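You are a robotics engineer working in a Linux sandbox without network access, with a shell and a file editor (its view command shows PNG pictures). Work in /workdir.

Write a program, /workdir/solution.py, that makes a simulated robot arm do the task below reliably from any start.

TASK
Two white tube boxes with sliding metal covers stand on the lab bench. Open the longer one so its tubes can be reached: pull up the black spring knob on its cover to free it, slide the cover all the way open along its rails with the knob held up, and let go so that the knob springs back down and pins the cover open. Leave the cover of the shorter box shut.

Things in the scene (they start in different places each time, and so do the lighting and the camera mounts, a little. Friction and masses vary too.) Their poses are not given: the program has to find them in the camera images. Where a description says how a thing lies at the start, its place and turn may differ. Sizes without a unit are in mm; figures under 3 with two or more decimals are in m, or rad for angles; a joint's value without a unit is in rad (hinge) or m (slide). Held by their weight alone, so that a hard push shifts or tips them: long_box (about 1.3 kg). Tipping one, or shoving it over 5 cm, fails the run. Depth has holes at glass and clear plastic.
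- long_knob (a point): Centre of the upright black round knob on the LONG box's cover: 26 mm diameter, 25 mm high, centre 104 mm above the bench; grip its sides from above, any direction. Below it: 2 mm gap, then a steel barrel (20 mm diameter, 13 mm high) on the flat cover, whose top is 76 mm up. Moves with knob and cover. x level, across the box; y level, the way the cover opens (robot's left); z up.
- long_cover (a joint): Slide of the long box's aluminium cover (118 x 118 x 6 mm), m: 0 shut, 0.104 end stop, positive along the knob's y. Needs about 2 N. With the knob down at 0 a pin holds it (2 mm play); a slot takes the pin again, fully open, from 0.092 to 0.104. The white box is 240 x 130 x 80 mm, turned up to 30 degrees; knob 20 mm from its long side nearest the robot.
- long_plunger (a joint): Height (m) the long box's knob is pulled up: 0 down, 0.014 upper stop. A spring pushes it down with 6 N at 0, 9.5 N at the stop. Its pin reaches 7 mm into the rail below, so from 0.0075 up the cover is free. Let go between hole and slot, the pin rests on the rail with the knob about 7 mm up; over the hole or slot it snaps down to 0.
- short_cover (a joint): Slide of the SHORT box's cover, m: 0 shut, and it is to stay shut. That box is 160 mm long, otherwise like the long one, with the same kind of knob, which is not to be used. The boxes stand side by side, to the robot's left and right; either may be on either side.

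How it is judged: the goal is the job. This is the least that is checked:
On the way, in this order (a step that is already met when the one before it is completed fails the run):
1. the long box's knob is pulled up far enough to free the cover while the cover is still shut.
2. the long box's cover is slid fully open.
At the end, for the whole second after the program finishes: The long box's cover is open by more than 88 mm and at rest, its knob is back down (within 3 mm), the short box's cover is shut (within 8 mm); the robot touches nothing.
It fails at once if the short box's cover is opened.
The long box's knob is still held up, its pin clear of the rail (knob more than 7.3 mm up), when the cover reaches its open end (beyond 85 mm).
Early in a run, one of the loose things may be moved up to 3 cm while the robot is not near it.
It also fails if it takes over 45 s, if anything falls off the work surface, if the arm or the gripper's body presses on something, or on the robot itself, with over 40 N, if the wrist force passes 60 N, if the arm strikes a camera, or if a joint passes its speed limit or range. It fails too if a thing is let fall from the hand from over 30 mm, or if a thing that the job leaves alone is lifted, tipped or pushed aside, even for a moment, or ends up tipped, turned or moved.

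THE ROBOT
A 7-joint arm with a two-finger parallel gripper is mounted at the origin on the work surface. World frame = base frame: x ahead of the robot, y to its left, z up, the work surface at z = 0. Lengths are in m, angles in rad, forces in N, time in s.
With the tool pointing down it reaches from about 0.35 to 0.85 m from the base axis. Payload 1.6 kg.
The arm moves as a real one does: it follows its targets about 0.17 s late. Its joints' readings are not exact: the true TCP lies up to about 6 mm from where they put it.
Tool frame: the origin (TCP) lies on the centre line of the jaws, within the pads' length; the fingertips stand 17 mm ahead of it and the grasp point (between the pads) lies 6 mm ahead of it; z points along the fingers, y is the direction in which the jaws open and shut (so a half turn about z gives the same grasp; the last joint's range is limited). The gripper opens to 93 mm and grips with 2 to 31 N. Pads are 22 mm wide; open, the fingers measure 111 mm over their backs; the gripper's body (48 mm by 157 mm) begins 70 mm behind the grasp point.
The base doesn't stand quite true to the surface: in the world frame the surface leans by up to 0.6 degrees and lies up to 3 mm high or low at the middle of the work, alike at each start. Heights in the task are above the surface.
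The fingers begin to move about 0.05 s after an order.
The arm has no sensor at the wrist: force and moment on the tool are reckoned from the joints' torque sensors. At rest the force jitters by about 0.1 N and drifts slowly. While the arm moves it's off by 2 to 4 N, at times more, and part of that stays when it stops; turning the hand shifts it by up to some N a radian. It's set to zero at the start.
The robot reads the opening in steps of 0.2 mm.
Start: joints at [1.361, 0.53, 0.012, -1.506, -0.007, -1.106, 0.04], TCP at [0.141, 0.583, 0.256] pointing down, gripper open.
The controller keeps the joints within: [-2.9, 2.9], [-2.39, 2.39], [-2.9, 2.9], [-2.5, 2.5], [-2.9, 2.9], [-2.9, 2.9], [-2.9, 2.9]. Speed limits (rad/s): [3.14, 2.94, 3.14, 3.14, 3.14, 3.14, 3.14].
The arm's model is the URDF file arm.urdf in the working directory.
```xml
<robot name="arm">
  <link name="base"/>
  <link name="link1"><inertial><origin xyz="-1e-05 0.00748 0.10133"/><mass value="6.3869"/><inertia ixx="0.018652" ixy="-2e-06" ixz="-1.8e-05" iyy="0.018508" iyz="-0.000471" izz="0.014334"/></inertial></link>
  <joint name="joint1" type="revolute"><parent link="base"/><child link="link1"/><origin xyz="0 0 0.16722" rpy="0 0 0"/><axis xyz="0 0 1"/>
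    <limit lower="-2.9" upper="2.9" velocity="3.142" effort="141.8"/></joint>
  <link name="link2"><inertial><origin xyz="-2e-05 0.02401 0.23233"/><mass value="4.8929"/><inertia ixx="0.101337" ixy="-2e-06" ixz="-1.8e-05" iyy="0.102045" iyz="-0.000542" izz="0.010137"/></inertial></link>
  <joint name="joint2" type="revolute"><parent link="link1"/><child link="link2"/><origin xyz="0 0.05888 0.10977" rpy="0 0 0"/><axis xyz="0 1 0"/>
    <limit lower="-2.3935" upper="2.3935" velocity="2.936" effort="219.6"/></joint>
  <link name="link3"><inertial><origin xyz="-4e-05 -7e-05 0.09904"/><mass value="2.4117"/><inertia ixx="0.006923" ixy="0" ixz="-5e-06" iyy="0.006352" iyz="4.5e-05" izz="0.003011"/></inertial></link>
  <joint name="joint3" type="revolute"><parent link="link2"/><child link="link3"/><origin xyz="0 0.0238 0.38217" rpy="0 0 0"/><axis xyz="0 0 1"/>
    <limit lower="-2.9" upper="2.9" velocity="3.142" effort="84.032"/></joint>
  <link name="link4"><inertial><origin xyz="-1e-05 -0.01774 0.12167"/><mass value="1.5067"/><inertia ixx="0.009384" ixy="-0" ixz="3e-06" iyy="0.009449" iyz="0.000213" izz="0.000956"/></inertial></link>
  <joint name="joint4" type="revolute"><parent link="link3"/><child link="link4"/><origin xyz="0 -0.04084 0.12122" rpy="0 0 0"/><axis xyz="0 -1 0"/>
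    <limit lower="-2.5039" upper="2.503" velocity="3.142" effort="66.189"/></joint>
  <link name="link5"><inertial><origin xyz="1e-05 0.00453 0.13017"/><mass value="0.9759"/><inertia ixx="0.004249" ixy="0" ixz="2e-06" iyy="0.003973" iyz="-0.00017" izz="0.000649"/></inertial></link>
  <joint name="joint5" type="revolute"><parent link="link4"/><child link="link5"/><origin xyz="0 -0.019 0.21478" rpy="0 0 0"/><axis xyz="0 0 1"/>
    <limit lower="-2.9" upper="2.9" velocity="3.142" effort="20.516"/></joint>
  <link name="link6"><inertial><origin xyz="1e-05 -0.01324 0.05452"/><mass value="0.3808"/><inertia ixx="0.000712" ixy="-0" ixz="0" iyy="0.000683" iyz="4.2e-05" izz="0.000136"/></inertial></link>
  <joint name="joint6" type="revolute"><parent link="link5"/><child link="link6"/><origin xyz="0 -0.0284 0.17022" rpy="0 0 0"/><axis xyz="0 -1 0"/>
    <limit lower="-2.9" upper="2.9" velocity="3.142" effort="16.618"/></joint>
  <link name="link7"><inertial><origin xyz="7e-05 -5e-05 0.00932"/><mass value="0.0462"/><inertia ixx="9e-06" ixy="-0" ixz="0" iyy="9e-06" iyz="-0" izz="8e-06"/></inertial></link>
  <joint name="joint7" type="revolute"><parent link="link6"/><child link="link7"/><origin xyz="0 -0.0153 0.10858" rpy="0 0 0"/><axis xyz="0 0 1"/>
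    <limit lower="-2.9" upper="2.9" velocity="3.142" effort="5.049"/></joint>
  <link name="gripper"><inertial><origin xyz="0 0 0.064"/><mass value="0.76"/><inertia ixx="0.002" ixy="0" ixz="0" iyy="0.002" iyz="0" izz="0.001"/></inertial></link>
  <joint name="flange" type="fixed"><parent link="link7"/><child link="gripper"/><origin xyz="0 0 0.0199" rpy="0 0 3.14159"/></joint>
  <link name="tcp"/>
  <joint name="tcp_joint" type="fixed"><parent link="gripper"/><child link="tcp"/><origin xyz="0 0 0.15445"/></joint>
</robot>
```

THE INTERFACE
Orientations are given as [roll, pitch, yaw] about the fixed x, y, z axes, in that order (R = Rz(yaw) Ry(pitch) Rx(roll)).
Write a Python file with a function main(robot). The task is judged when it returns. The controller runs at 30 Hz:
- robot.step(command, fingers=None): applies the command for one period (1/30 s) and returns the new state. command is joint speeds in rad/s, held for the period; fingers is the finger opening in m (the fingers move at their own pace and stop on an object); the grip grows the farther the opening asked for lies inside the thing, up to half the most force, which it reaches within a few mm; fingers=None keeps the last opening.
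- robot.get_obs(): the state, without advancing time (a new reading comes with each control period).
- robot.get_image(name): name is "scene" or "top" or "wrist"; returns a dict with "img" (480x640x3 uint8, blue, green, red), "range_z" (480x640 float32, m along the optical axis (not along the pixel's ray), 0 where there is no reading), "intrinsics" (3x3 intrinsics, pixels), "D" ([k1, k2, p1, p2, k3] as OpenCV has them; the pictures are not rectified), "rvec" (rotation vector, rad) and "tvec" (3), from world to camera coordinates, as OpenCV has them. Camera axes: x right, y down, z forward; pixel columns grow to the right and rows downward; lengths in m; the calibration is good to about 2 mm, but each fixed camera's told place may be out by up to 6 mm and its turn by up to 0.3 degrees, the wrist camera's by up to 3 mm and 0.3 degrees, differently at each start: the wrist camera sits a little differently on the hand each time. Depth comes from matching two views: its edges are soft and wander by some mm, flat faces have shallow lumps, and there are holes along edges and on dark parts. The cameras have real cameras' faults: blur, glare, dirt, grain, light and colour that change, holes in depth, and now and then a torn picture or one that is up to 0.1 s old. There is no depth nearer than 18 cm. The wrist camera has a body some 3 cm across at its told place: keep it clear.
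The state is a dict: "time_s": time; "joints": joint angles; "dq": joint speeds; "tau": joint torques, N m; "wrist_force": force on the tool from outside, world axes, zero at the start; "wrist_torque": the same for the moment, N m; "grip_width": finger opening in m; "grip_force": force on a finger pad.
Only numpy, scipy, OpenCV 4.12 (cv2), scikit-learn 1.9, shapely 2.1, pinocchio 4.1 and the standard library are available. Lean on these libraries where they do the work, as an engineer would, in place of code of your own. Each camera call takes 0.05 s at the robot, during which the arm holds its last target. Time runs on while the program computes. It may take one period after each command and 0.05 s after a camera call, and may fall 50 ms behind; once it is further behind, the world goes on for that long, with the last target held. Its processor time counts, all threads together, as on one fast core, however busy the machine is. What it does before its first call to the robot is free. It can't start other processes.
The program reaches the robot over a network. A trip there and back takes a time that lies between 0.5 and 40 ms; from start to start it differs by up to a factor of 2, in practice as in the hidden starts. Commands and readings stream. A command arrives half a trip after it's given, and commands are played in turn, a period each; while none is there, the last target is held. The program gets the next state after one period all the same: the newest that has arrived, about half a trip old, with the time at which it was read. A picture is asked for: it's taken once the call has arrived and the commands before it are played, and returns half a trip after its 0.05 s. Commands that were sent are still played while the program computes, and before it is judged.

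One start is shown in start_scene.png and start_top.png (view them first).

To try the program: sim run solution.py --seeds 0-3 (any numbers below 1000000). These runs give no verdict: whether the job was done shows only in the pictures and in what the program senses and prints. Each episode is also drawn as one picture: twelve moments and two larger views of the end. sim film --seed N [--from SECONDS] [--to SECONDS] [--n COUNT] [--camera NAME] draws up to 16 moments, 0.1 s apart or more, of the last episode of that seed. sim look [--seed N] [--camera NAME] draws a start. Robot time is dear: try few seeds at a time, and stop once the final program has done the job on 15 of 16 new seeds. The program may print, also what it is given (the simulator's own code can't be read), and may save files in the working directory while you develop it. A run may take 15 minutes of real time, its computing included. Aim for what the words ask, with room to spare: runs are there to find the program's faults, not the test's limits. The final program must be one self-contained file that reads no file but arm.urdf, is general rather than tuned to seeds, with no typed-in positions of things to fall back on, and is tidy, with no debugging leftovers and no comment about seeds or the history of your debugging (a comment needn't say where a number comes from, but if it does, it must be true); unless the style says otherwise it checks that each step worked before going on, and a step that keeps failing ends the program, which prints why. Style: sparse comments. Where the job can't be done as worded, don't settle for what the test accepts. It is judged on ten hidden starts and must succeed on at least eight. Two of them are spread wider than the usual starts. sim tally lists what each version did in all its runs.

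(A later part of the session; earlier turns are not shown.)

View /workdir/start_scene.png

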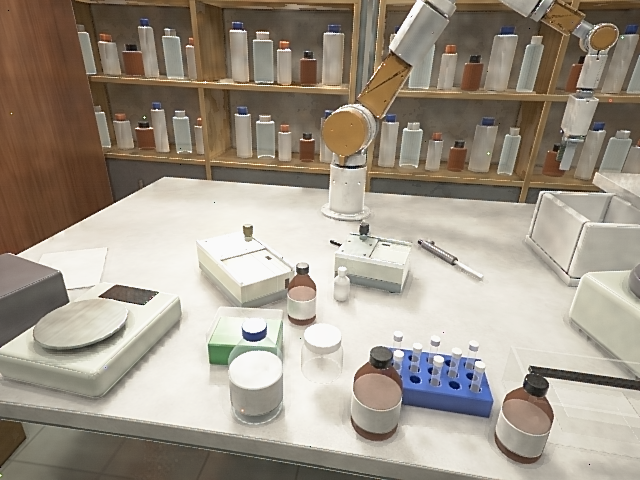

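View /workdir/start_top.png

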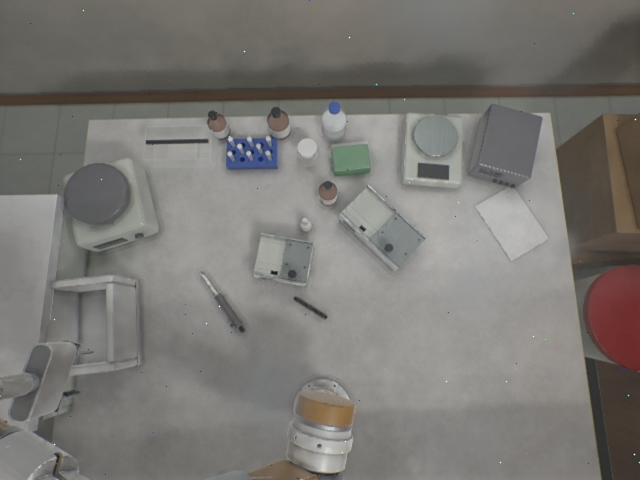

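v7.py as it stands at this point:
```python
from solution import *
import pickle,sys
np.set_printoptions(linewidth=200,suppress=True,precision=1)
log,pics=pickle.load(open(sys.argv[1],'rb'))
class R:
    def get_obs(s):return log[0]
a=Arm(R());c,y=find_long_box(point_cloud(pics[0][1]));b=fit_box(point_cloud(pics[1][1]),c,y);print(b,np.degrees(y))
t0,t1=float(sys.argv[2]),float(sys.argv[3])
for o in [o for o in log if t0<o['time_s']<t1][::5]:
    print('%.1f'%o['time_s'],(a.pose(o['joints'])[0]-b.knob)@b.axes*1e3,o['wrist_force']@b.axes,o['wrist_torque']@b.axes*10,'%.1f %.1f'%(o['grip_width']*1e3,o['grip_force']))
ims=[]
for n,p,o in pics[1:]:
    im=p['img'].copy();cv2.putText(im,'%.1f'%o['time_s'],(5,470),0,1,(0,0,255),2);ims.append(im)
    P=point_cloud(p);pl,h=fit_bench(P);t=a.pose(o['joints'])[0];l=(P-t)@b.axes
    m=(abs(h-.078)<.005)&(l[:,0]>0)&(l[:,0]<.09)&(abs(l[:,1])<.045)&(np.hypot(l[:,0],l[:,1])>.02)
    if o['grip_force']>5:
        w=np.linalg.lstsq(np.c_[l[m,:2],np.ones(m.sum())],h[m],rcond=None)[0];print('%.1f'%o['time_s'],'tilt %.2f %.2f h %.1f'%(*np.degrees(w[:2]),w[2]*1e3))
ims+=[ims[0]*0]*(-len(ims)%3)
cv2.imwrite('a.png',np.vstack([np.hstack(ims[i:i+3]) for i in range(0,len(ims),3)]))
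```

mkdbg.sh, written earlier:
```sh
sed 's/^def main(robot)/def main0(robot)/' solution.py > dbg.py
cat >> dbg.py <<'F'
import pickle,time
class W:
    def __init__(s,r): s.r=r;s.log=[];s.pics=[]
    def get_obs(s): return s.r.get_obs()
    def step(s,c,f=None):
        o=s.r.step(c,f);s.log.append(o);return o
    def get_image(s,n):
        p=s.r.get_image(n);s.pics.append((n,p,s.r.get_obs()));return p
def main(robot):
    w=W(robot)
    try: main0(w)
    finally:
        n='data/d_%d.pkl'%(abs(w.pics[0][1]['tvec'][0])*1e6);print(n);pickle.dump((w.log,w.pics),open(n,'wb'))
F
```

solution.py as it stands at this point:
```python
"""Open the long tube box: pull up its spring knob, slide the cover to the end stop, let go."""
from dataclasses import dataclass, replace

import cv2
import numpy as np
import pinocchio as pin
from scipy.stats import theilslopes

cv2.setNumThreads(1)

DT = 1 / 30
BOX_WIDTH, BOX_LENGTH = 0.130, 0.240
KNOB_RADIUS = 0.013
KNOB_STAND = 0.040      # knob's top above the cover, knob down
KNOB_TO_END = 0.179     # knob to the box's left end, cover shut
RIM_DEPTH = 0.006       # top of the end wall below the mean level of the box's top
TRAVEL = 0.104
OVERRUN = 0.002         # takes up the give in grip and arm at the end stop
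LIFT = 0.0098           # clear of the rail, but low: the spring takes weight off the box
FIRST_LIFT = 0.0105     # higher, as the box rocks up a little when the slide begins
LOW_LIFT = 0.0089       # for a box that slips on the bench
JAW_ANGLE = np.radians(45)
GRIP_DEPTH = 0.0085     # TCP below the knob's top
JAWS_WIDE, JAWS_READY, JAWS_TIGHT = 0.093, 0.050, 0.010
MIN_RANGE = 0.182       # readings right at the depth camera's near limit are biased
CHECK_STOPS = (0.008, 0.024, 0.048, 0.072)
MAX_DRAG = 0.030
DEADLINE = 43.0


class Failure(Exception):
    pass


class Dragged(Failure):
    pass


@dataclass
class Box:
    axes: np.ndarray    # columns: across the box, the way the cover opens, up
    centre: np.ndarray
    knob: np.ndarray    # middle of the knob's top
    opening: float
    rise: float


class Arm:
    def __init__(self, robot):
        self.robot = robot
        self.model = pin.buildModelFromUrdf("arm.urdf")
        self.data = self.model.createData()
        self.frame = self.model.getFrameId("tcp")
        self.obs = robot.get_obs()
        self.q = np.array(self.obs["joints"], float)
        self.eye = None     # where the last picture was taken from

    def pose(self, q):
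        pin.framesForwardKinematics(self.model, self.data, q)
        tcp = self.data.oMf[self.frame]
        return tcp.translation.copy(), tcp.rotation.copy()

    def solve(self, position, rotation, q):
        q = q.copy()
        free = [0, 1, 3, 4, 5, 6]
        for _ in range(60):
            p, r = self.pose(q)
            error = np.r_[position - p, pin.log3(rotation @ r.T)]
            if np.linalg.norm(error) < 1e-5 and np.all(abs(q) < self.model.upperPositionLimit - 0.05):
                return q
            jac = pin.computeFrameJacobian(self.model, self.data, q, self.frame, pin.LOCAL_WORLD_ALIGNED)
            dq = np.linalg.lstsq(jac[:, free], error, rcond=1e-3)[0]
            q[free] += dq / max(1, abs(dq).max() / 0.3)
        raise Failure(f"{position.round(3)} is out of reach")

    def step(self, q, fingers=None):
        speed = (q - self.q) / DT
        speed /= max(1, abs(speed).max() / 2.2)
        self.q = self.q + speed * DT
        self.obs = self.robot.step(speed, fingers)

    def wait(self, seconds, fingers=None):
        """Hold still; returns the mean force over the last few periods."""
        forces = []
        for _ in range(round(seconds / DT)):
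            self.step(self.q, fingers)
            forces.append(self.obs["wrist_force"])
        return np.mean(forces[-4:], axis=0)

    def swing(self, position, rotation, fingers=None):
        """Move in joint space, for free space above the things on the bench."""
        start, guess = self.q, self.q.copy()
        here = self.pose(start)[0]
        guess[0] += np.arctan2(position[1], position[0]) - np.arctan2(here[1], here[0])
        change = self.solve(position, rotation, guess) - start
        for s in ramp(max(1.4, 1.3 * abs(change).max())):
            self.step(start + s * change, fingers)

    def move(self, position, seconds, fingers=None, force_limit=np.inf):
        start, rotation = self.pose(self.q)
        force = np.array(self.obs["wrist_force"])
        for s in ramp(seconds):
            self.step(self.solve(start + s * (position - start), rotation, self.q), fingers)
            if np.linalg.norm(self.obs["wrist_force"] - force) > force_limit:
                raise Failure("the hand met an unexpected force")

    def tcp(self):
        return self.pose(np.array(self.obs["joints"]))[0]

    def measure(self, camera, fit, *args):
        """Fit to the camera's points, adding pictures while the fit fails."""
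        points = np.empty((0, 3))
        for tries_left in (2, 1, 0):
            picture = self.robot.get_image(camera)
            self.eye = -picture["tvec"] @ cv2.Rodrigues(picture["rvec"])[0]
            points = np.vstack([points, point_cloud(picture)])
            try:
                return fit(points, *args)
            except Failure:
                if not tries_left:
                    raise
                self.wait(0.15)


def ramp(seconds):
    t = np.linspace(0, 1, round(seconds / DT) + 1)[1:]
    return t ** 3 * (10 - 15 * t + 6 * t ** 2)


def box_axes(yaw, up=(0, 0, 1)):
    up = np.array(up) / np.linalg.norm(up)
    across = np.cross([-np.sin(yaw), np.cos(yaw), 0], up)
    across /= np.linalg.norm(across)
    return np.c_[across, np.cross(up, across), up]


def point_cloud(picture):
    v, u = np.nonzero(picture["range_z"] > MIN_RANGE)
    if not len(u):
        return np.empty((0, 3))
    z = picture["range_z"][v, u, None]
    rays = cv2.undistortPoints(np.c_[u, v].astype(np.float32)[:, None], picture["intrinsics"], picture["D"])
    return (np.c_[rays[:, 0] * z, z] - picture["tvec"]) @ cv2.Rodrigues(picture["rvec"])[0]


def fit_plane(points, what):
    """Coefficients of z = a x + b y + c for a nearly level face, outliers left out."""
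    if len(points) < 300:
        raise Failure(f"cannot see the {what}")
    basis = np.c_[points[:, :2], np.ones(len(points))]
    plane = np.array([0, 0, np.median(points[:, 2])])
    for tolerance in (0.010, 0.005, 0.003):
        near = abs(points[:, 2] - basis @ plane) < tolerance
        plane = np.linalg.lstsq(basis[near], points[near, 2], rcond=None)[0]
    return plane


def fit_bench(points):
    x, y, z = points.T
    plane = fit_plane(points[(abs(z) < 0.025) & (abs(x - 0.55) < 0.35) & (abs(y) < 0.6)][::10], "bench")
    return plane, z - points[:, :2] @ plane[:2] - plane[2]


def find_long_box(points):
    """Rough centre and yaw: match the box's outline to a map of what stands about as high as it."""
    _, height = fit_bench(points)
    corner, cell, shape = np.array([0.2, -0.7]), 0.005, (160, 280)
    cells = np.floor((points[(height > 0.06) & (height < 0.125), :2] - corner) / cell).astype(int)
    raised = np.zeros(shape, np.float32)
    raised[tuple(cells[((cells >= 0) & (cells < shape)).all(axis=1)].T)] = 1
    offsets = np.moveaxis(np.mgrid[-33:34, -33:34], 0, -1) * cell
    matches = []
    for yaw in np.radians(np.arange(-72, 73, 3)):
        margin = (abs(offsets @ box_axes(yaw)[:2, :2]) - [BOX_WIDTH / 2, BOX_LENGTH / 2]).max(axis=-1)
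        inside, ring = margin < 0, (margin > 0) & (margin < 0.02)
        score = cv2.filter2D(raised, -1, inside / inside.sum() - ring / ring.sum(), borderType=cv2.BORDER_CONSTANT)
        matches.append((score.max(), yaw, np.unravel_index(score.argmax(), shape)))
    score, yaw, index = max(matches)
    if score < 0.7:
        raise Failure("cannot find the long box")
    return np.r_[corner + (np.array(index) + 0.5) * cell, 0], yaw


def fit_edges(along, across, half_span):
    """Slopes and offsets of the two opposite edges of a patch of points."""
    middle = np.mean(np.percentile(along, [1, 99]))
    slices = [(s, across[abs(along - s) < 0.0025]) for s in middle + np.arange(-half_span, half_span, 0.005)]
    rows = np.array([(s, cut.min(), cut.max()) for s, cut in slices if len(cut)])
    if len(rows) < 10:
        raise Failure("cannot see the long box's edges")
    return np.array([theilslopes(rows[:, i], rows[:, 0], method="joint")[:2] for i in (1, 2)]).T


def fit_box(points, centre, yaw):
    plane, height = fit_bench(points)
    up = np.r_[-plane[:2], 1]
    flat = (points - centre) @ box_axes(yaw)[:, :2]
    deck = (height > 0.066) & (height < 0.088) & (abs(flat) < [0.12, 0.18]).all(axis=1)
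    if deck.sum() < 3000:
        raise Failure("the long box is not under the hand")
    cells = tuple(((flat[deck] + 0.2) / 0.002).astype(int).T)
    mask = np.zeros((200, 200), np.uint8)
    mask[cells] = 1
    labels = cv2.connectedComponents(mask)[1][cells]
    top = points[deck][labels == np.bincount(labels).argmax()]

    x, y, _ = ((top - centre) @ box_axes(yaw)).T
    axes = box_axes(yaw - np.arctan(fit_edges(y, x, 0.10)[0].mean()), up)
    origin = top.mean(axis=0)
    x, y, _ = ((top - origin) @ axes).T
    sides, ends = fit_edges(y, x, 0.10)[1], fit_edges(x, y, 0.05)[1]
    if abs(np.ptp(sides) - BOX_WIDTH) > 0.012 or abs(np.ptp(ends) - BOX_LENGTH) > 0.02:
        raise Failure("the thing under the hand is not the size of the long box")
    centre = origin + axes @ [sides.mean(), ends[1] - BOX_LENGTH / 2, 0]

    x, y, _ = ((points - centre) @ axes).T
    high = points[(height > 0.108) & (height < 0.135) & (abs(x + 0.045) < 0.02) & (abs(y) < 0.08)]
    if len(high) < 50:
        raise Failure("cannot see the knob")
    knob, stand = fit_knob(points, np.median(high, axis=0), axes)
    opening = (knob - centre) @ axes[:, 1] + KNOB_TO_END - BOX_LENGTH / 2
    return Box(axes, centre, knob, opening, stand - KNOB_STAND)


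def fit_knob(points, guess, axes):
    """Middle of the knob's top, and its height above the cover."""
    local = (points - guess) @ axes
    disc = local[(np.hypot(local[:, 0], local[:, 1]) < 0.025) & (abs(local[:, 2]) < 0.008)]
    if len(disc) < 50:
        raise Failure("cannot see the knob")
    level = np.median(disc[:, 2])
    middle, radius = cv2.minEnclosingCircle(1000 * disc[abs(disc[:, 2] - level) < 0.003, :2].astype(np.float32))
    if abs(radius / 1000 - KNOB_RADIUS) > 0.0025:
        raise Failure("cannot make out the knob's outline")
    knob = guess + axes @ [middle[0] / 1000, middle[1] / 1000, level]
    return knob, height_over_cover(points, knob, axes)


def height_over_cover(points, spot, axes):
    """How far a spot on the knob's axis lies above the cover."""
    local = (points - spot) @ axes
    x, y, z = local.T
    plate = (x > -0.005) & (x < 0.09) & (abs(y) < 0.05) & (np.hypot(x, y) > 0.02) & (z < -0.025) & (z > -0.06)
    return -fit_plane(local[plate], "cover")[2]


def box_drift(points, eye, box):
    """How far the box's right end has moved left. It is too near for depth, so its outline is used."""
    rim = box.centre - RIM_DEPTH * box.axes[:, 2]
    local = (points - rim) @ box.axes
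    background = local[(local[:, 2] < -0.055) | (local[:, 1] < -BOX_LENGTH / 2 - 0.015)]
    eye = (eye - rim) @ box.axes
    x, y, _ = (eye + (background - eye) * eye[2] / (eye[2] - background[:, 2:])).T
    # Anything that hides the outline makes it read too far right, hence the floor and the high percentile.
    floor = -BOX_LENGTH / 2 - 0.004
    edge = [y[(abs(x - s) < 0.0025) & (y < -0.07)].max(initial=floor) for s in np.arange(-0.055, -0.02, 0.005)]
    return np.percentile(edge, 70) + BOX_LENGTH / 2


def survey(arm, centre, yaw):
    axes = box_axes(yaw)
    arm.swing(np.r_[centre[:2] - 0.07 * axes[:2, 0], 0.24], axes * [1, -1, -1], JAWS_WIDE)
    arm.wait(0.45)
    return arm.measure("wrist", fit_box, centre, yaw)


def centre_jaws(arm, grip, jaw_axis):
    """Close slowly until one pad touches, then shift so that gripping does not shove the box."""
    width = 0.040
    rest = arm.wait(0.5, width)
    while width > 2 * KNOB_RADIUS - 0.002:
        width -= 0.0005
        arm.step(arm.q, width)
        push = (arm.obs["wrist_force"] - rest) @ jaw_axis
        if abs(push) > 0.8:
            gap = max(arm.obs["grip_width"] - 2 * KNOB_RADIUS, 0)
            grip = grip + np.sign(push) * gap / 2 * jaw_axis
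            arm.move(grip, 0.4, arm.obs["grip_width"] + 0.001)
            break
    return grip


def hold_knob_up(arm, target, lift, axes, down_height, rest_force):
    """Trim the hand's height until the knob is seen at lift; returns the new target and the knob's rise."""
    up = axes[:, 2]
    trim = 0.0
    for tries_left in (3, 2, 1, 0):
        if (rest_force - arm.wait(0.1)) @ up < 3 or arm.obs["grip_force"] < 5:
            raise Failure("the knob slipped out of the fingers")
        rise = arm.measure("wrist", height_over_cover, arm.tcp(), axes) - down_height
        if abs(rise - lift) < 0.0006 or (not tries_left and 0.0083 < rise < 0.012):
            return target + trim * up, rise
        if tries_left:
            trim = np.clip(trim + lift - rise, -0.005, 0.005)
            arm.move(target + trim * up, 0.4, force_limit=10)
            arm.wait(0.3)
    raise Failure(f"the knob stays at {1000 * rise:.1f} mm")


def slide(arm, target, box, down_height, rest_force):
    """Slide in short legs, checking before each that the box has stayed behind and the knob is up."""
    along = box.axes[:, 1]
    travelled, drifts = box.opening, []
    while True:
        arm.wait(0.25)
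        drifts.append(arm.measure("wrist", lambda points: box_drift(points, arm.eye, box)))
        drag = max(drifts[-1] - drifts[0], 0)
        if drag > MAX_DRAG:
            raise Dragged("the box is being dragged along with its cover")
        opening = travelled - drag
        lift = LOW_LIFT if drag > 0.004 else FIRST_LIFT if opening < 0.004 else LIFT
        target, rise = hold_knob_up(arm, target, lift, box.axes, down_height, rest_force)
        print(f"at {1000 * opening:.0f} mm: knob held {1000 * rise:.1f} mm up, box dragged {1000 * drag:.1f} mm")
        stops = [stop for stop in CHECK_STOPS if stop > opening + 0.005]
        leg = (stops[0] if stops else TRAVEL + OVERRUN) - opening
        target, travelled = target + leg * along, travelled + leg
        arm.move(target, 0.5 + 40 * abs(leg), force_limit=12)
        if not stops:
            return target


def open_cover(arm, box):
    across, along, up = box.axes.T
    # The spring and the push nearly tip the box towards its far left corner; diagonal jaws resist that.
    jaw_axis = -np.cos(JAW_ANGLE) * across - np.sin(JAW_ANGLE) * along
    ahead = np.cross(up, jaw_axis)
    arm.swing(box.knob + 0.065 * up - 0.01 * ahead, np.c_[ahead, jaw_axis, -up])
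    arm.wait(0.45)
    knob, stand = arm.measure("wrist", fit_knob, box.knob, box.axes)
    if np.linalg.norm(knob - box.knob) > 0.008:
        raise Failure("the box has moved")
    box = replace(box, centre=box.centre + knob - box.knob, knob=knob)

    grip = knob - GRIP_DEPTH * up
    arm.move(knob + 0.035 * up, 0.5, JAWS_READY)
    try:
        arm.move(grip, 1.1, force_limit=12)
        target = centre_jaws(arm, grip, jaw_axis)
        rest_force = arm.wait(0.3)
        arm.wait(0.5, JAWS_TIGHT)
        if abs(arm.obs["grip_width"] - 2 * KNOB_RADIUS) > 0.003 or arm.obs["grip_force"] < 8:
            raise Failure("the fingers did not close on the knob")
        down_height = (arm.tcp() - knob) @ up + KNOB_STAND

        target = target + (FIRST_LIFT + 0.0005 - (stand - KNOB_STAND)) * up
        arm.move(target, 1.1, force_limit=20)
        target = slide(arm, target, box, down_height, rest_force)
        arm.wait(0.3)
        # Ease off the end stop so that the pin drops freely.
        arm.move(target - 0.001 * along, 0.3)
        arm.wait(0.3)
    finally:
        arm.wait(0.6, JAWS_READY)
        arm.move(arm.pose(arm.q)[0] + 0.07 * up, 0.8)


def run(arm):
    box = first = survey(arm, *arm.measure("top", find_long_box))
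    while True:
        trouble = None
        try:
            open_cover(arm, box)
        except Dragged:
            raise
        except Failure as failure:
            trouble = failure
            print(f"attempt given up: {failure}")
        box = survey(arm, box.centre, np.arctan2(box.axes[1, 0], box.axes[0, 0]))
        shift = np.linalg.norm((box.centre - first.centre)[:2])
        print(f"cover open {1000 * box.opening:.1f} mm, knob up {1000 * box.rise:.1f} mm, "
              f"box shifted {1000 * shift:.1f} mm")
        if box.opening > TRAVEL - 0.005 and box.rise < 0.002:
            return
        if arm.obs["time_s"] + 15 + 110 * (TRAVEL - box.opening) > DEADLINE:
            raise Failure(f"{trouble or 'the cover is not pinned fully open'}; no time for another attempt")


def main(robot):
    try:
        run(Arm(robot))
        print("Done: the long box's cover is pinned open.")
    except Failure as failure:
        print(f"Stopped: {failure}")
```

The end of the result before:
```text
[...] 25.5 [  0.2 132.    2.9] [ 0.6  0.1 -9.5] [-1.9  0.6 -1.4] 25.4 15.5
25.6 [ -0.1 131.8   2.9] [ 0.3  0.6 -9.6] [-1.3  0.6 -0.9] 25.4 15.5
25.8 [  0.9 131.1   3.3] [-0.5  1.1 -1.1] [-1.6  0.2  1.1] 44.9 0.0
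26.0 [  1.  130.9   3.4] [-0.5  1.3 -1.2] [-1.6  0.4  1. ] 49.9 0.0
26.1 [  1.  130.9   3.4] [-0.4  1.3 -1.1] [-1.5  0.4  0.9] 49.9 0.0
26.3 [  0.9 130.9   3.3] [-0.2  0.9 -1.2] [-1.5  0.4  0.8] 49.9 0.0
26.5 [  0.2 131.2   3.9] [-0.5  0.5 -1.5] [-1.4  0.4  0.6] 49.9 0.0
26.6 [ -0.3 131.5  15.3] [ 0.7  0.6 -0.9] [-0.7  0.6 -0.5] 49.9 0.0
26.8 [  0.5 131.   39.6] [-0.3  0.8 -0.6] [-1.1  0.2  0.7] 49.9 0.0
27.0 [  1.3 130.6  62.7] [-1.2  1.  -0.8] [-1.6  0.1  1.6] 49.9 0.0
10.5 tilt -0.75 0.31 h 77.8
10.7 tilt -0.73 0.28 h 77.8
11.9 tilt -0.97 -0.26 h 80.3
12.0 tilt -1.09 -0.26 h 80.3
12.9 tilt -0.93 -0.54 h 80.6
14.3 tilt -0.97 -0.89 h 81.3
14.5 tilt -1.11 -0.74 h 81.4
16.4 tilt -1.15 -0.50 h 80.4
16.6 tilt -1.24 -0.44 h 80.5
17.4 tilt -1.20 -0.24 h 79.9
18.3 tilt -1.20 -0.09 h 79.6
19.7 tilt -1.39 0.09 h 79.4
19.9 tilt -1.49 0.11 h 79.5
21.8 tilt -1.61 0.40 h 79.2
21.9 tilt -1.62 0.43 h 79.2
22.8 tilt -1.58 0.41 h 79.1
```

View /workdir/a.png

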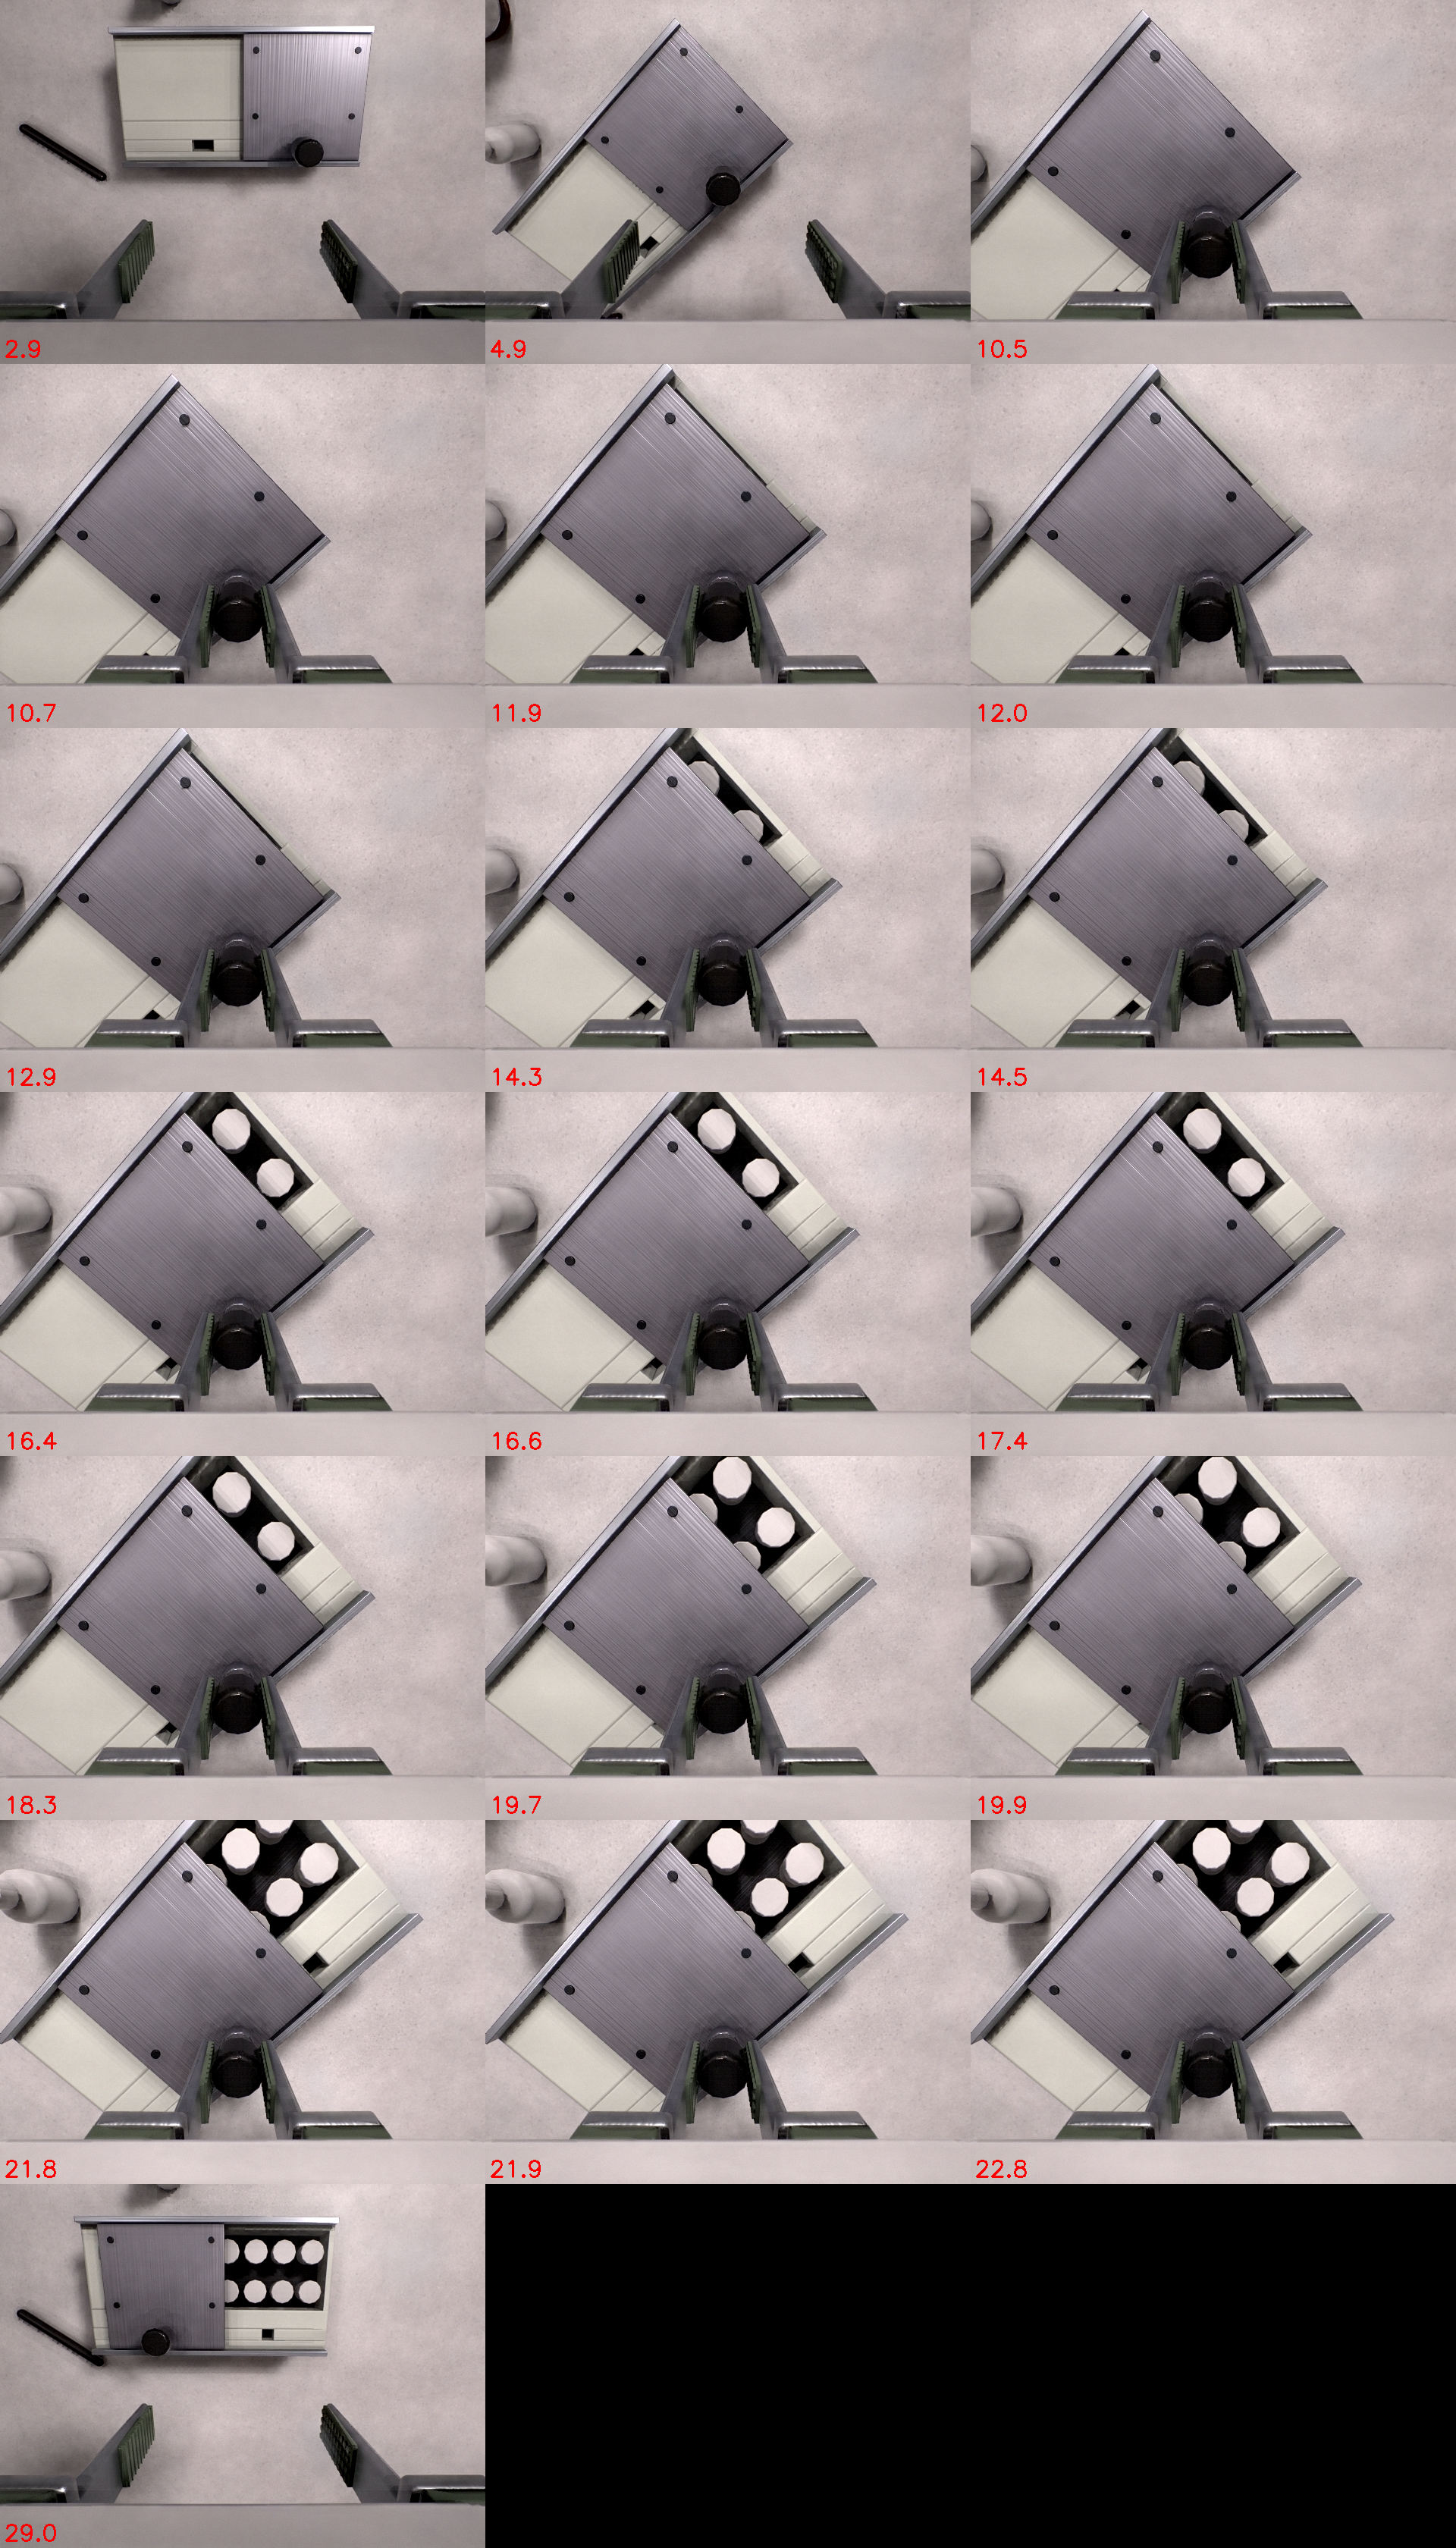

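```bash
cd /workdir; python - <<'E'
s=open('solution.py').read()
def rep(a,b):
    global s
    assert s.count(a)==1,a
    s=s.replace(a,b)
rep("fingers=None, force_limit=np.inf):","fingers=None, force_limit=np.inf, turn=np.zeros(3)):")
rep("(position - start), rotation, self.q)","(position - start), pin.exp3(s * turn) @ rotation, self.q)")
rep("arm.move(target, 1.1, force_limit=20)","arm.move(target, 1.1, force_limit=20, turn=LEAN * ahead)")
rep("JAW_ANGLE = np.radians(45)\n","JAW_ANGLE = np.radians(45)\nLEAN = np.radians(2)\n")
open('solution.py','w').write(s)
E
sh mkdbg.sh; sim run dbg.py --seeds 14; python v7.py data/d_43102.pkl 0 0
sed 's/0.5 + 40 \* abs(leg)/0.2 + 5 * abs(leg)/; s/arm.wait(0.25)/arm.wait(0.45)/' dbg.py > dbg2.py;  sim run dbg2.py --seeds 14; python v7.py data/d_43102.pkl 0 0
```

```text
seed 14: ran (31.44 s, 0.41 s of it while the program computed)
  peaks (forces smoothed over 0.04 s; joint_speed as a share of its limit): {'wrist_N': 9.21, 'joint_speed': 0.46}
  printed:
    at -1 mm: knob held 10.7 mm up, box dragged 0.0 mm
    at 4 mm: knob held 8.8 mm up, box dragged 4.4 mm
    at 16 mm: knob held 9.3 mm up, box dragged 12.9 mm
    at 19 mm: knob held 9.1 mm up, box dragged 18.0 mm
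    at 24 mm: knob held 8.9 mm up, box dragged 18.2 mm
    at 41 mm: knob held 9.0 mm up, box dragged 25.2 mm
    at 48 mm: knob held 9.0 mm up, box dragged 25.0 mm
    at 71 mm: knob held 9.1 mm up, box dragged 26.4 mm
    cover open 102.0 mm, knob up 0.2 mm, box shifted 28.8 mm
    Done: the long box's cover is pinned open.
    data/d_43102.pkl
seed 14 drawn, picture: /workdir/pics/film_29_14.png
1 run
Box(axes=array([[ 0.9, -0.4, -0. ],
       [ 0.4,  0.9,  0. ],
       [ 0. , -0. ,  1. ]]), centre=array([ 0.4, -0.1,  0.1]), knob=array([ 0.4, -0.2,  0.1]), opening=np.float64(-0.0009295682637643632), rise=np.float64(0.00018608525644021878)) 21.0
10.5 tilt -0.31 0.26 h 77.1
10.7 tilt -0.26 0.21 h 77.1
11.9 tilt -0.22 -0.35 h 79.2
12.0 tilt -0.29 -0.35 h 79.1
13.6 tilt -0.29 -0.23 h 78.7
13.8 tilt -0.21 -0.30 h 78.7
14.9 tilt -0.23 -0.17 h 78.3
15.1 tilt -0.25 -0.15 h 78.3
15.9 tilt -0.27 0.10 h 77.7
16.8 tilt -0.27 0.19 h 77.4
17.8 tilt -0.30 0.17 h 77.6
17.9 tilt -0.26 0.11 h 77.6
19.7 tilt -0.27 0.28 h 77.0
19.9 tilt -0.25 0.35 h 77.0
20.7 tilt -0.29 0.36 h 76.9
21.8 tilt -0.31 0.41 h 77.0
22.0 tilt -0.28 0.41 h 77.0
23.8 tilt -0.26 0.40 h 77.0
23.9 tilt -0.26 0.45 h 76.9
seed 14: ran (37.49 s, 0.46 s of it while the program computed)
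  peaks (forces smoothed over 0.04 s; joint_speed as a share of its limit): {'wrist_N': 9.18, 'joint_speed': 0.46}
  printed:
    at -1 mm: knob held 10.6 mm up, box dragged 0.0 mm
    at 3 mm: knob held 9.1 mm up, box dragged 4.7 mm
    at 17 mm: knob held 9.3 mm up, box dragged 11.3 mm
    at 22 mm: knob held 9.0 mm up, box dragged 13.1 mm
    at 42 mm: knob held 9.0 mm up, box dragged 19.3 mm
    at 47 mm: knob held 8.9 mm up, box dragged 20.3 mm
    at 67 mm: knob held 9.1 mm up, box dragged 25.1 mm
    cover open 91.8 mm, knob up 0.2 mm, box shifted 37.4 mm
    at 92 mm: knob held 9.4 mm up, box dragged 0.0 mm
    cover open 99.3 mm, knob up 0.2 mm, box shifted 43.8 mm
    Done: the long box's cover is pinned open.
    data/d_43102.pkl
seed 14 drawn, picture: /workdir/pics/film_30_14.png
1 run
Box(axes=array([[ 0.9, -0.4, -0. ],
       [ 0.4,  0.9,  0. ],
       [ 0. , -0. ,  1. ]]), centre=array([ 0.4, -0.1,  0.1]), knob=array([ 0.4, -0.2,  0.1]), opening=np.float64(-0.0009292735611959452), rise=np.float64(0.00016694158047123736)) 21.0
10.7 tilt -0.33 0.26 h 77.2
10.8 tilt -0.31 0.24 h 77.2
11.6 tilt -0.21 -0.46 h 79.2
11.7 tilt -0.26 -0.36 h 79.2
12.5 tilt -0.34 0.01 h 77.9
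12.7 tilt -0.27 0.02 h 77.8
13.5 tilt -0.33 0.23 h 77.4
14.3 tilt -0.33 0.11 h 77.7
14.4 tilt -0.34 0.16 h 77.6
15.3 tilt -0.34 0.21 h 77.2
15.4 tilt -0.36 0.30 h 77.2
16.3 tilt -0.33 0.41 h 77.1
17.0 tilt -0.34 0.45 h 77.1
17.2 tilt -0.33 0.34 h 77.1
18.0 tilt -0.40 0.35 h 77.2
18.2 tilt -0.36 0.36 h 77.2
30.6 tilt -0.21 0.45 h 77.3
30.7 tilt -0.20 0.46 h 77.4
31.6 tilt -0.38 0.74 h 78.1
```

```bash
cd /workdir; python - <<'E'
s=open('solution.py').read()
def rep(a,b):
    global s
    assert s.count(a)==1,a
    s=s.replace(a,b)
rep("turn=np.zeros(3)):","turn=np.zeros(3), ease=None):")
rep("for s in ramp(seconds):","for s in ramp(seconds, ease):")
a=s.index("def ramp");b=s.index("def box_axes")
s=s[:a]+'''def ramp(seconds, ease=None):
    """Progress from 0 to 1 per period, speeding up and slowing down over ease seconds each."""
    t = (np.arange(round(seconds / DT)) + 0.5) * DT
    speed = np.sin(np.pi / 2 * np.minimum(np.minimum(t, t[::-1]) / (ease or seconds / 2), 1)) ** 2
    return np.cumsum(speed) / speed.sum()


'''+s[b:]
rep("        lift = LOW_LIFT if drag > 0.004 else","        slipping = drag > 0.0025\n        lift = LOW_LIFT if slipping else")
rep('''        arm.move(target, 0.5 + 40 * abs(leg), force_limit=12)
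''','''        time_left = max(SLIDE_DEADLINE - arm.obs["time_s"] - len(stops), 1)
        speed = max(CREEP_SPEED if slipping else SLIDE_SPEED, (TRAVEL - opening) / time_left)
        arm.move(target, 0.2 + abs(leg) / speed, force_limit=12, ease=0.2)
''')
rep("FIRST_LIFT = 0.0105","FIRST_LIFT = 0.0102")
rep("LIFT = 0.0098 ","LIFT = 0.0096 ")
rep("LEAN = np.radians(2)\n","LEAN = np.radians(2)    # of the hand, against the box's tipping\nSLIDE_SPEED, CREEP_SPEED = 0.010, 0.006     # faster, the cover tends to take the lightened box along\n")
rep("DEADLINE = 43.0","SLIDE_DEADLINE, DEADLINE = 38.0, 43.0")
rep("MAX_DRAG = 0.030","MAX_DRAG = 0.035")
rep("+ 15 + 110 *","+ 14 + 110 *")
open('solution.py','w').write(s)
E
sh mkdbg.sh; sim run dbg.py --seeds 14; python v7.py data/d_43102.pkl 0 0
```

```text
seed 14: ran (42.84 s, 0.36 s of it while the program computed)
  peaks (forces smoothed over 0.04 s; joint_speed as a share of its limit): {'wrist_N': 9.1, 'joint_speed': 0.49}
  printed:
    at -1 mm: knob held 10.3 mm up, box dragged 0.0 mm
    at 7 mm: knob held 9.3 mm up, box dragged 0.6 mm
    at 15 mm: knob held 9.3 mm up, box dragged 10.0 mm
    at 24 mm: knob held 9.4 mm up, box dragged 9.7 mm
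    at 40 mm: knob held 9.0 mm up, box dragged 17.6 mm
    at 48 mm: knob held 9.0 mm up, box dragged 17.5 mm
    at 72 mm: knob held 9.2 mm up, box dragged 17.3 mm
    cover open 102.0 mm, knob up 0.2 mm, box shifted 19.6 mm
    Done: the long box's cover is pinned open.
    data/d_43102.pkl
seed 14 drawn, picture: /workdir/pics/film_31_14.png
1 run
Box(axes=array([[ 0.9, -0.4, -0. ],
       [ 0.4,  0.9,  0. ],
       [ 0. , -0. ,  1. ]]), centre=array([ 0.4, -0.1,  0.1]), knob=array([ 0.4, -0.2,  0.1]), opening=np.float64(-0.0009796626103318329), rise=np.float64(0.0001580080417713306)) 21.0
10.4 tilt -0.33 0.33 h 77.1
10.6 tilt -0.29 0.24 h 77.1
12.0 tilt -0.53 -0.11 h 78.8
12.2 tilt -0.54 -0.12 h 78.8
13.0 tilt -0.51 -0.22 h 79.0
15.2 tilt -0.25 -0.37 h 78.9
15.3 tilt -0.19 -0.41 h 78.9
16.2 tilt -0.22 -0.18 h 78.3
17.0 tilt -0.23 0.07 h 77.8
19.1 tilt -0.22 -0.03 h 77.8
19.3 tilt -0.23 -0.02 h 77.8
23.7 tilt -0.34 0.27 h 77.2
23.9 tilt -0.32 0.34 h 77.2
24.7 tilt -0.35 0.36 h 77.1
26.6 tilt -0.32 0.35 h 77.1
26.7 tilt -0.31 0.38 h 77.0
31.2 tilt -0.26 0.36 h 76.9
31.4 tilt -0.23 0.34 h 77.0
```

```bash
cd /workdir; sed -i 's/JAW_ANGLE = np.radians(45)/JAW_ANGLE = np.radians(65)/; s/LEAN = np.radians(2)  /LEAN = np.radians(2.5)/; s/SLIDE_DEADLINE, DEADLINE = 38.0/SLIDE_DEADLINE, DEADLINE = 34.0/' solution.py; sh mkdbg.sh; sim run dbg.py --seeds 14; python v7.py data/d_43102.pkl 0 0
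```

```text
seed 14: ran (37.43 s, 0.35 s of it while the program computed)
  peaks (forces smoothed over 0.04 s; joint_speed as a share of its limit): {'wrist_N': 9.11, 'joint_speed': 0.49}
  printed:
    at -1 mm: knob held 10.4 mm up, box dragged 0.0 mm
    at 6 mm: knob held 10.2 mm up, box dragged 2.2 mm
    at 22 mm: knob held 9.0 mm up, box dragged 3.8 mm
    at 48 mm: knob held 9.4 mm up, box dragged 3.8 mm
    at 72 mm: knob held 9.0 mm up, box dragged 3.7 mm
    cover open 102.3 mm, knob up 0.2 mm, box shifted 6.0 mm
    Done: the long box's cover is pinned open.
    data/d_43102.pkl
seed 14 drawn, picture: /workdir/pics/film_32_14.png
1 run
Box(axes=array([[ 0.9, -0.4, -0. ],
       [ 0.4,  0.9,  0. ],
       [ 0. , -0. ,  1. ]]), centre=array([ 0.4, -0.1,  0.1]), knob=array([ 0.4, -0.2,  0.1]), opening=np.float64(-0.0007393490762349908), rise=np.float64(4.4359258216497555e-05)) 21.0
10.5 tilt -0.48 0.20 h 77.2
10.6 tilt -0.50 0.22 h 77.2
12.0 tilt -0.59 0.16 h 77.5
12.2 tilt -0.61 0.23 h 77.5
14.5 tilt -0.70 0.22 h 77.6
14.7 tilt -0.69 0.23 h 77.6
15.5 tilt -0.73 0.26 h 77.6
20.3 tilt -0.49 0.25 h 77.2
20.4 tilt -0.59 0.28 h 77.3
25.0 tilt -0.41 0.26 h 77.0
25.1 tilt -0.38 0.27 h 77.0
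26.0 tilt -0.41 0.28 h 77.0
```

```bash
cd /workdir; python - <<'E'
import re
s=open('solution.py').read()
def rep(a,b):
    global s
    assert s.count(a)==1,a
    s=s.replace(a,b)
s=re.sub(r"FIRST_LIFT = .*\n","",s)
rep("FIRST_LIFT if opening < 0.004 else ","")
rep("(FIRST_LIFT + 0.0005 - (stand - KNOB_STAND))","(LIFT + 0.0005 - (stand - KNOB_STAND))")
rep("LIFT = 0.0096 ","LIFT = 0.0097 ")
rep("LOW_LIFT = 0.0089","LOW_LIFT = 0.0090")
rep("JAW_ANGLE = np.radians(65)\nLEAN = np.radians(2.5)  # of","JAW_ANGLE = np.radians(65)      # from across the box towards along it\nLEAN = np.radians(2.5)          # of")
rep("; diagonal jaws resist that.","; slanted jaws resist that.")
open('solution.py','w').write(s)
s=s.replace('''        stops = [stop for''','''        if opening>.02:
            for d in np.arange(1,9)*.0005:
                arm.move(target-d*box.axes[:,2],.3);f=arm.wait(.5)
                print('%.1f rise %.2f pull %.1f'%(d*1e3,1e3*(arm.measure("wrist", height_over_cover, arm.tcp(), box.axes)-down_height),(rest_force-f)[2]))
            raise Dragged('calibration')
        stops = [stop for''')
open('cal.py','w').write(s)
E
sim run cal.py --seeds 4; cat solution.py | sed -n '1,45p;295,400p'
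```

```text
seed 4: ran (23.07 s, 0.12 s of it while the program computed)
  peaks (forces smoothed over 0.04 s; joint_speed as a share of its limit): {'wrist_N': 9.1, 'joint_speed': 0.35}
  printed:
    at -1 mm: knob held 9.7 mm up, box dragged 0.0 mm
    at 7 mm: knob held 9.7 mm up, box dragged 0.9 mm
    at 24 mm: knob held 9.9 mm up, box dragged 0.8 mm
    0.5 rise 9.48 pull 7.2
    1.0 rise 8.86 pull 7.1
    1.5 rise 8.47 pull 6.7
    2.0 rise 8.02 pull 6.4
    2.5 rise 7.60 pull 6.3
    3.0 rise 7.43 pull 1.9
    3.5 rise 7.24 pull -4.5
    4.0 rise 7.25 pull -7.2
    Stopped: calibration
seed 4 drawn, picture: /workdir/pics/film_33_4.png
1 run
"""Open the long tube box: pull up its spring knob, slide the cover to the end stop, let go."""
from dataclasses import dataclass, replace

import cv2
import numpy as np
import pinocchio as pin
from scipy.stats import theilslopes

cv2.setNumThreads(1)

DT = 1 / 30
BOX_WIDTH, BOX_LENGTH = 0.130, 0.240
KNOB_RADIUS = 0.013
KNOB_STAND = 0.040      # knob's top above the cover, knob down
KNOB_TO_END = 0.179     # knob to the box's left end, cover shut
RIM_DEPTH = 0.006       # top of the end wall below the mean level of the box's top
TRAVEL = 0.104
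OVERRUN = 0.002         # takes up the give in grip and arm at the end stop
LIFT = 0.0097           # clear of the rail, but low: the spring takes weight off the box
LOW_LIFT = 0.0090       # for a box that slips on the bench
JAW_ANGLE = np.radians(65)      # from across the box towards along it
LEAN = np.radians(2.5)          # of the hand, against the box's tipping
SLIDE_SPEED, CREEP_SPEED = 0.010, 0.006     # faster, the cover tends to take the lightened box along
GRIP_DEPTH = 0.0085     # TCP below the knob's top
JAWS_WIDE, JAWS_READY, JAWS_TIGHT = 0.093, 0.050, 0.010
MIN_RANGE = 0.182       # readings right at the depth camera's near limit are biased
CHECK_STOPS = (0.008, 0.024, 0.048, 0.072)
MAX_DRAG = 0.035
SLIDE_DEADLINE, DEADLINE = 34.0, 43.0


class Failure(Exception):
    pass


class Dragged(Failure):
    pass


@dataclass
class Box:
    axes: np.ndarray    # columns: across the box, the way the cover opens, up
    centre: np.ndarray
    knob: np.ndarray    # middle of the knob's top
    opening: float
            return target + trim * up, rise
        if tries_left:
            trim = np.clip(trim + lift - rise, -0.005, 0.005)
            arm.move(target + trim * up, 0.4, force_limit=10)
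            arm.wait(0.3)
    raise Failure(f"the knob stays at {1000 * rise:.1f} mm")


def slide(arm, target, box, down_height, rest_force):
    """Slide in short legs, checking before each that the box has stayed behind and the knob is up."""
    along = box.axes[:, 1]
    travelled, drifts = box.opening, []
    while True:
        arm.wait(0.25)
        drifts.append(arm.measure("wrist", lambda points: box_drift(points, arm.eye, box)))
        drag = max(drifts[-1] - drifts[0], 0)
        if drag > MAX_DRAG:
            raise Dragged("the box is being dragged along with its cover")
        opening = travelled - drag
        slipping = drag > 0.0025
        lift = LOW_LIFT if slipping else LIFT
        target, rise = hold_knob_up(arm, target, lift, box.axes, down_height, rest_force)
        print(f"at {1000 * opening:.0f} mm: knob held {1000 * rise:.1f} mm up, box dragged {1000 * drag:.1f} mm")
        stops = [stop for stop in CHECK_STOPS if stop > opening + 0.005]
        leg = (stops[0] if stops else TRAVEL + OVERRUN) - opening
        target, travelled = target + leg * along, travelled + leg
        time_left = max(SLIDE_DEADLINE - arm.obs["time_s"] - len(stops), 1)
        speed = max(CREEP_SPEED if slipping else SLIDE_SPEED, (TRAVEL - opening) / time_left)
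        arm.move(target, 0.2 + abs(leg) / speed, force_limit=12, ease=0.2)
        if not stops:
            return target


def open_cover(arm, box):
    across, along, up = box.axes.T
    # The spring and the push nearly tip the box towards its far left corner; slanted jaws resist that.
    jaw_axis = -np.cos(JAW_ANGLE) * across - np.sin(JAW_ANGLE) * along
    ahead = np.cross(up, jaw_axis)
    arm.swing(box.knob + 0.065 * up - 0.01 * ahead, np.c_[ahead, jaw_axis, -up])
    arm.wait(0.45)
    knob, stand = arm.measure("wrist", fit_knob, box.knob, box.axes)
    if np.linalg.norm(knob - box.knob) > 0.008:
        raise Failure("the box has moved")
    box = replace(box, centre=box.centre + knob - box.knob, knob=knob)

    grip = knob - GRIP_DEPTH * up
    arm.move(knob + 0.035 * up, 0.5, JAWS_READY)
    try:
        arm.move(grip, 1.1, force_limit=12)
        target = centre_jaws(arm, grip, jaw_axis)
        rest_force = arm.wait(0.3)
        arm.wait(0.5, JAWS_TIGHT)
        if abs(arm.obs["grip_width"] - 2 * KNOB_RADIUS) > 0.003 or arm.obs["grip_force"] < 8:
            raise Failure("the fingers did not close on the knob")
        down_height = (arm.tcp() - knob) @ up + KNOB_STAND

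        target = target + (LIFT + 0.0005 - (stand - KNOB_STAND)) * up
        arm.move(target, 1.1, force_limit=20, turn=LEAN * ahead)
        target = slide(arm, target, box, down_height, rest_force)
        arm.wait(0.3)
        # Ease off the end stop so that the pin drops freely.
        arm.move(target - 0.001 * along, 0.3)
        arm.wait(0.3)
    finally:
        arm.wait(0.6, JAWS_READY)
        arm.move(arm.pose(arm.q)[0] + 0.07 * up, 0.8)


def run(arm):
    box = first = survey(arm, *arm.measure("top", find_long_box))
    while True:
        trouble = None
        try:
            open_cover(arm, box)
        except Dragged:
            raise
        except Failure as failure:
            trouble = failure
            print(f"attempt given up: {failure}")
        box = survey(arm, box.centre, np.arctan2(box.axes[1, 0], box.axes[0, 0]))
        shift = np.linalg.norm((box.centre - first.centre)[:2])
        print(f"cover open {1000 * box.opening:.1f} mm, knob up {1000 * box.rise:.1f} mm, "
              f"box shifted {1000 * shift:.1f} mm")
        if box.opening > TRAVEL - 0.005 and box.rise < 0.002:
            return
        if arm.obs["time_s"] + 14 + 110 * (TRAVEL - box.opening) > DEADLINE:
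            raise Failure(f"{trouble or 'the cover is not pinned fully open'}; no time for another attempt")


def main(robot):
    try:
        run(Arm(robot))
        print("Done: the long box's cover is pinned open.")
    except Failure as failure:
        print(f"Stopped: {failure}")
```

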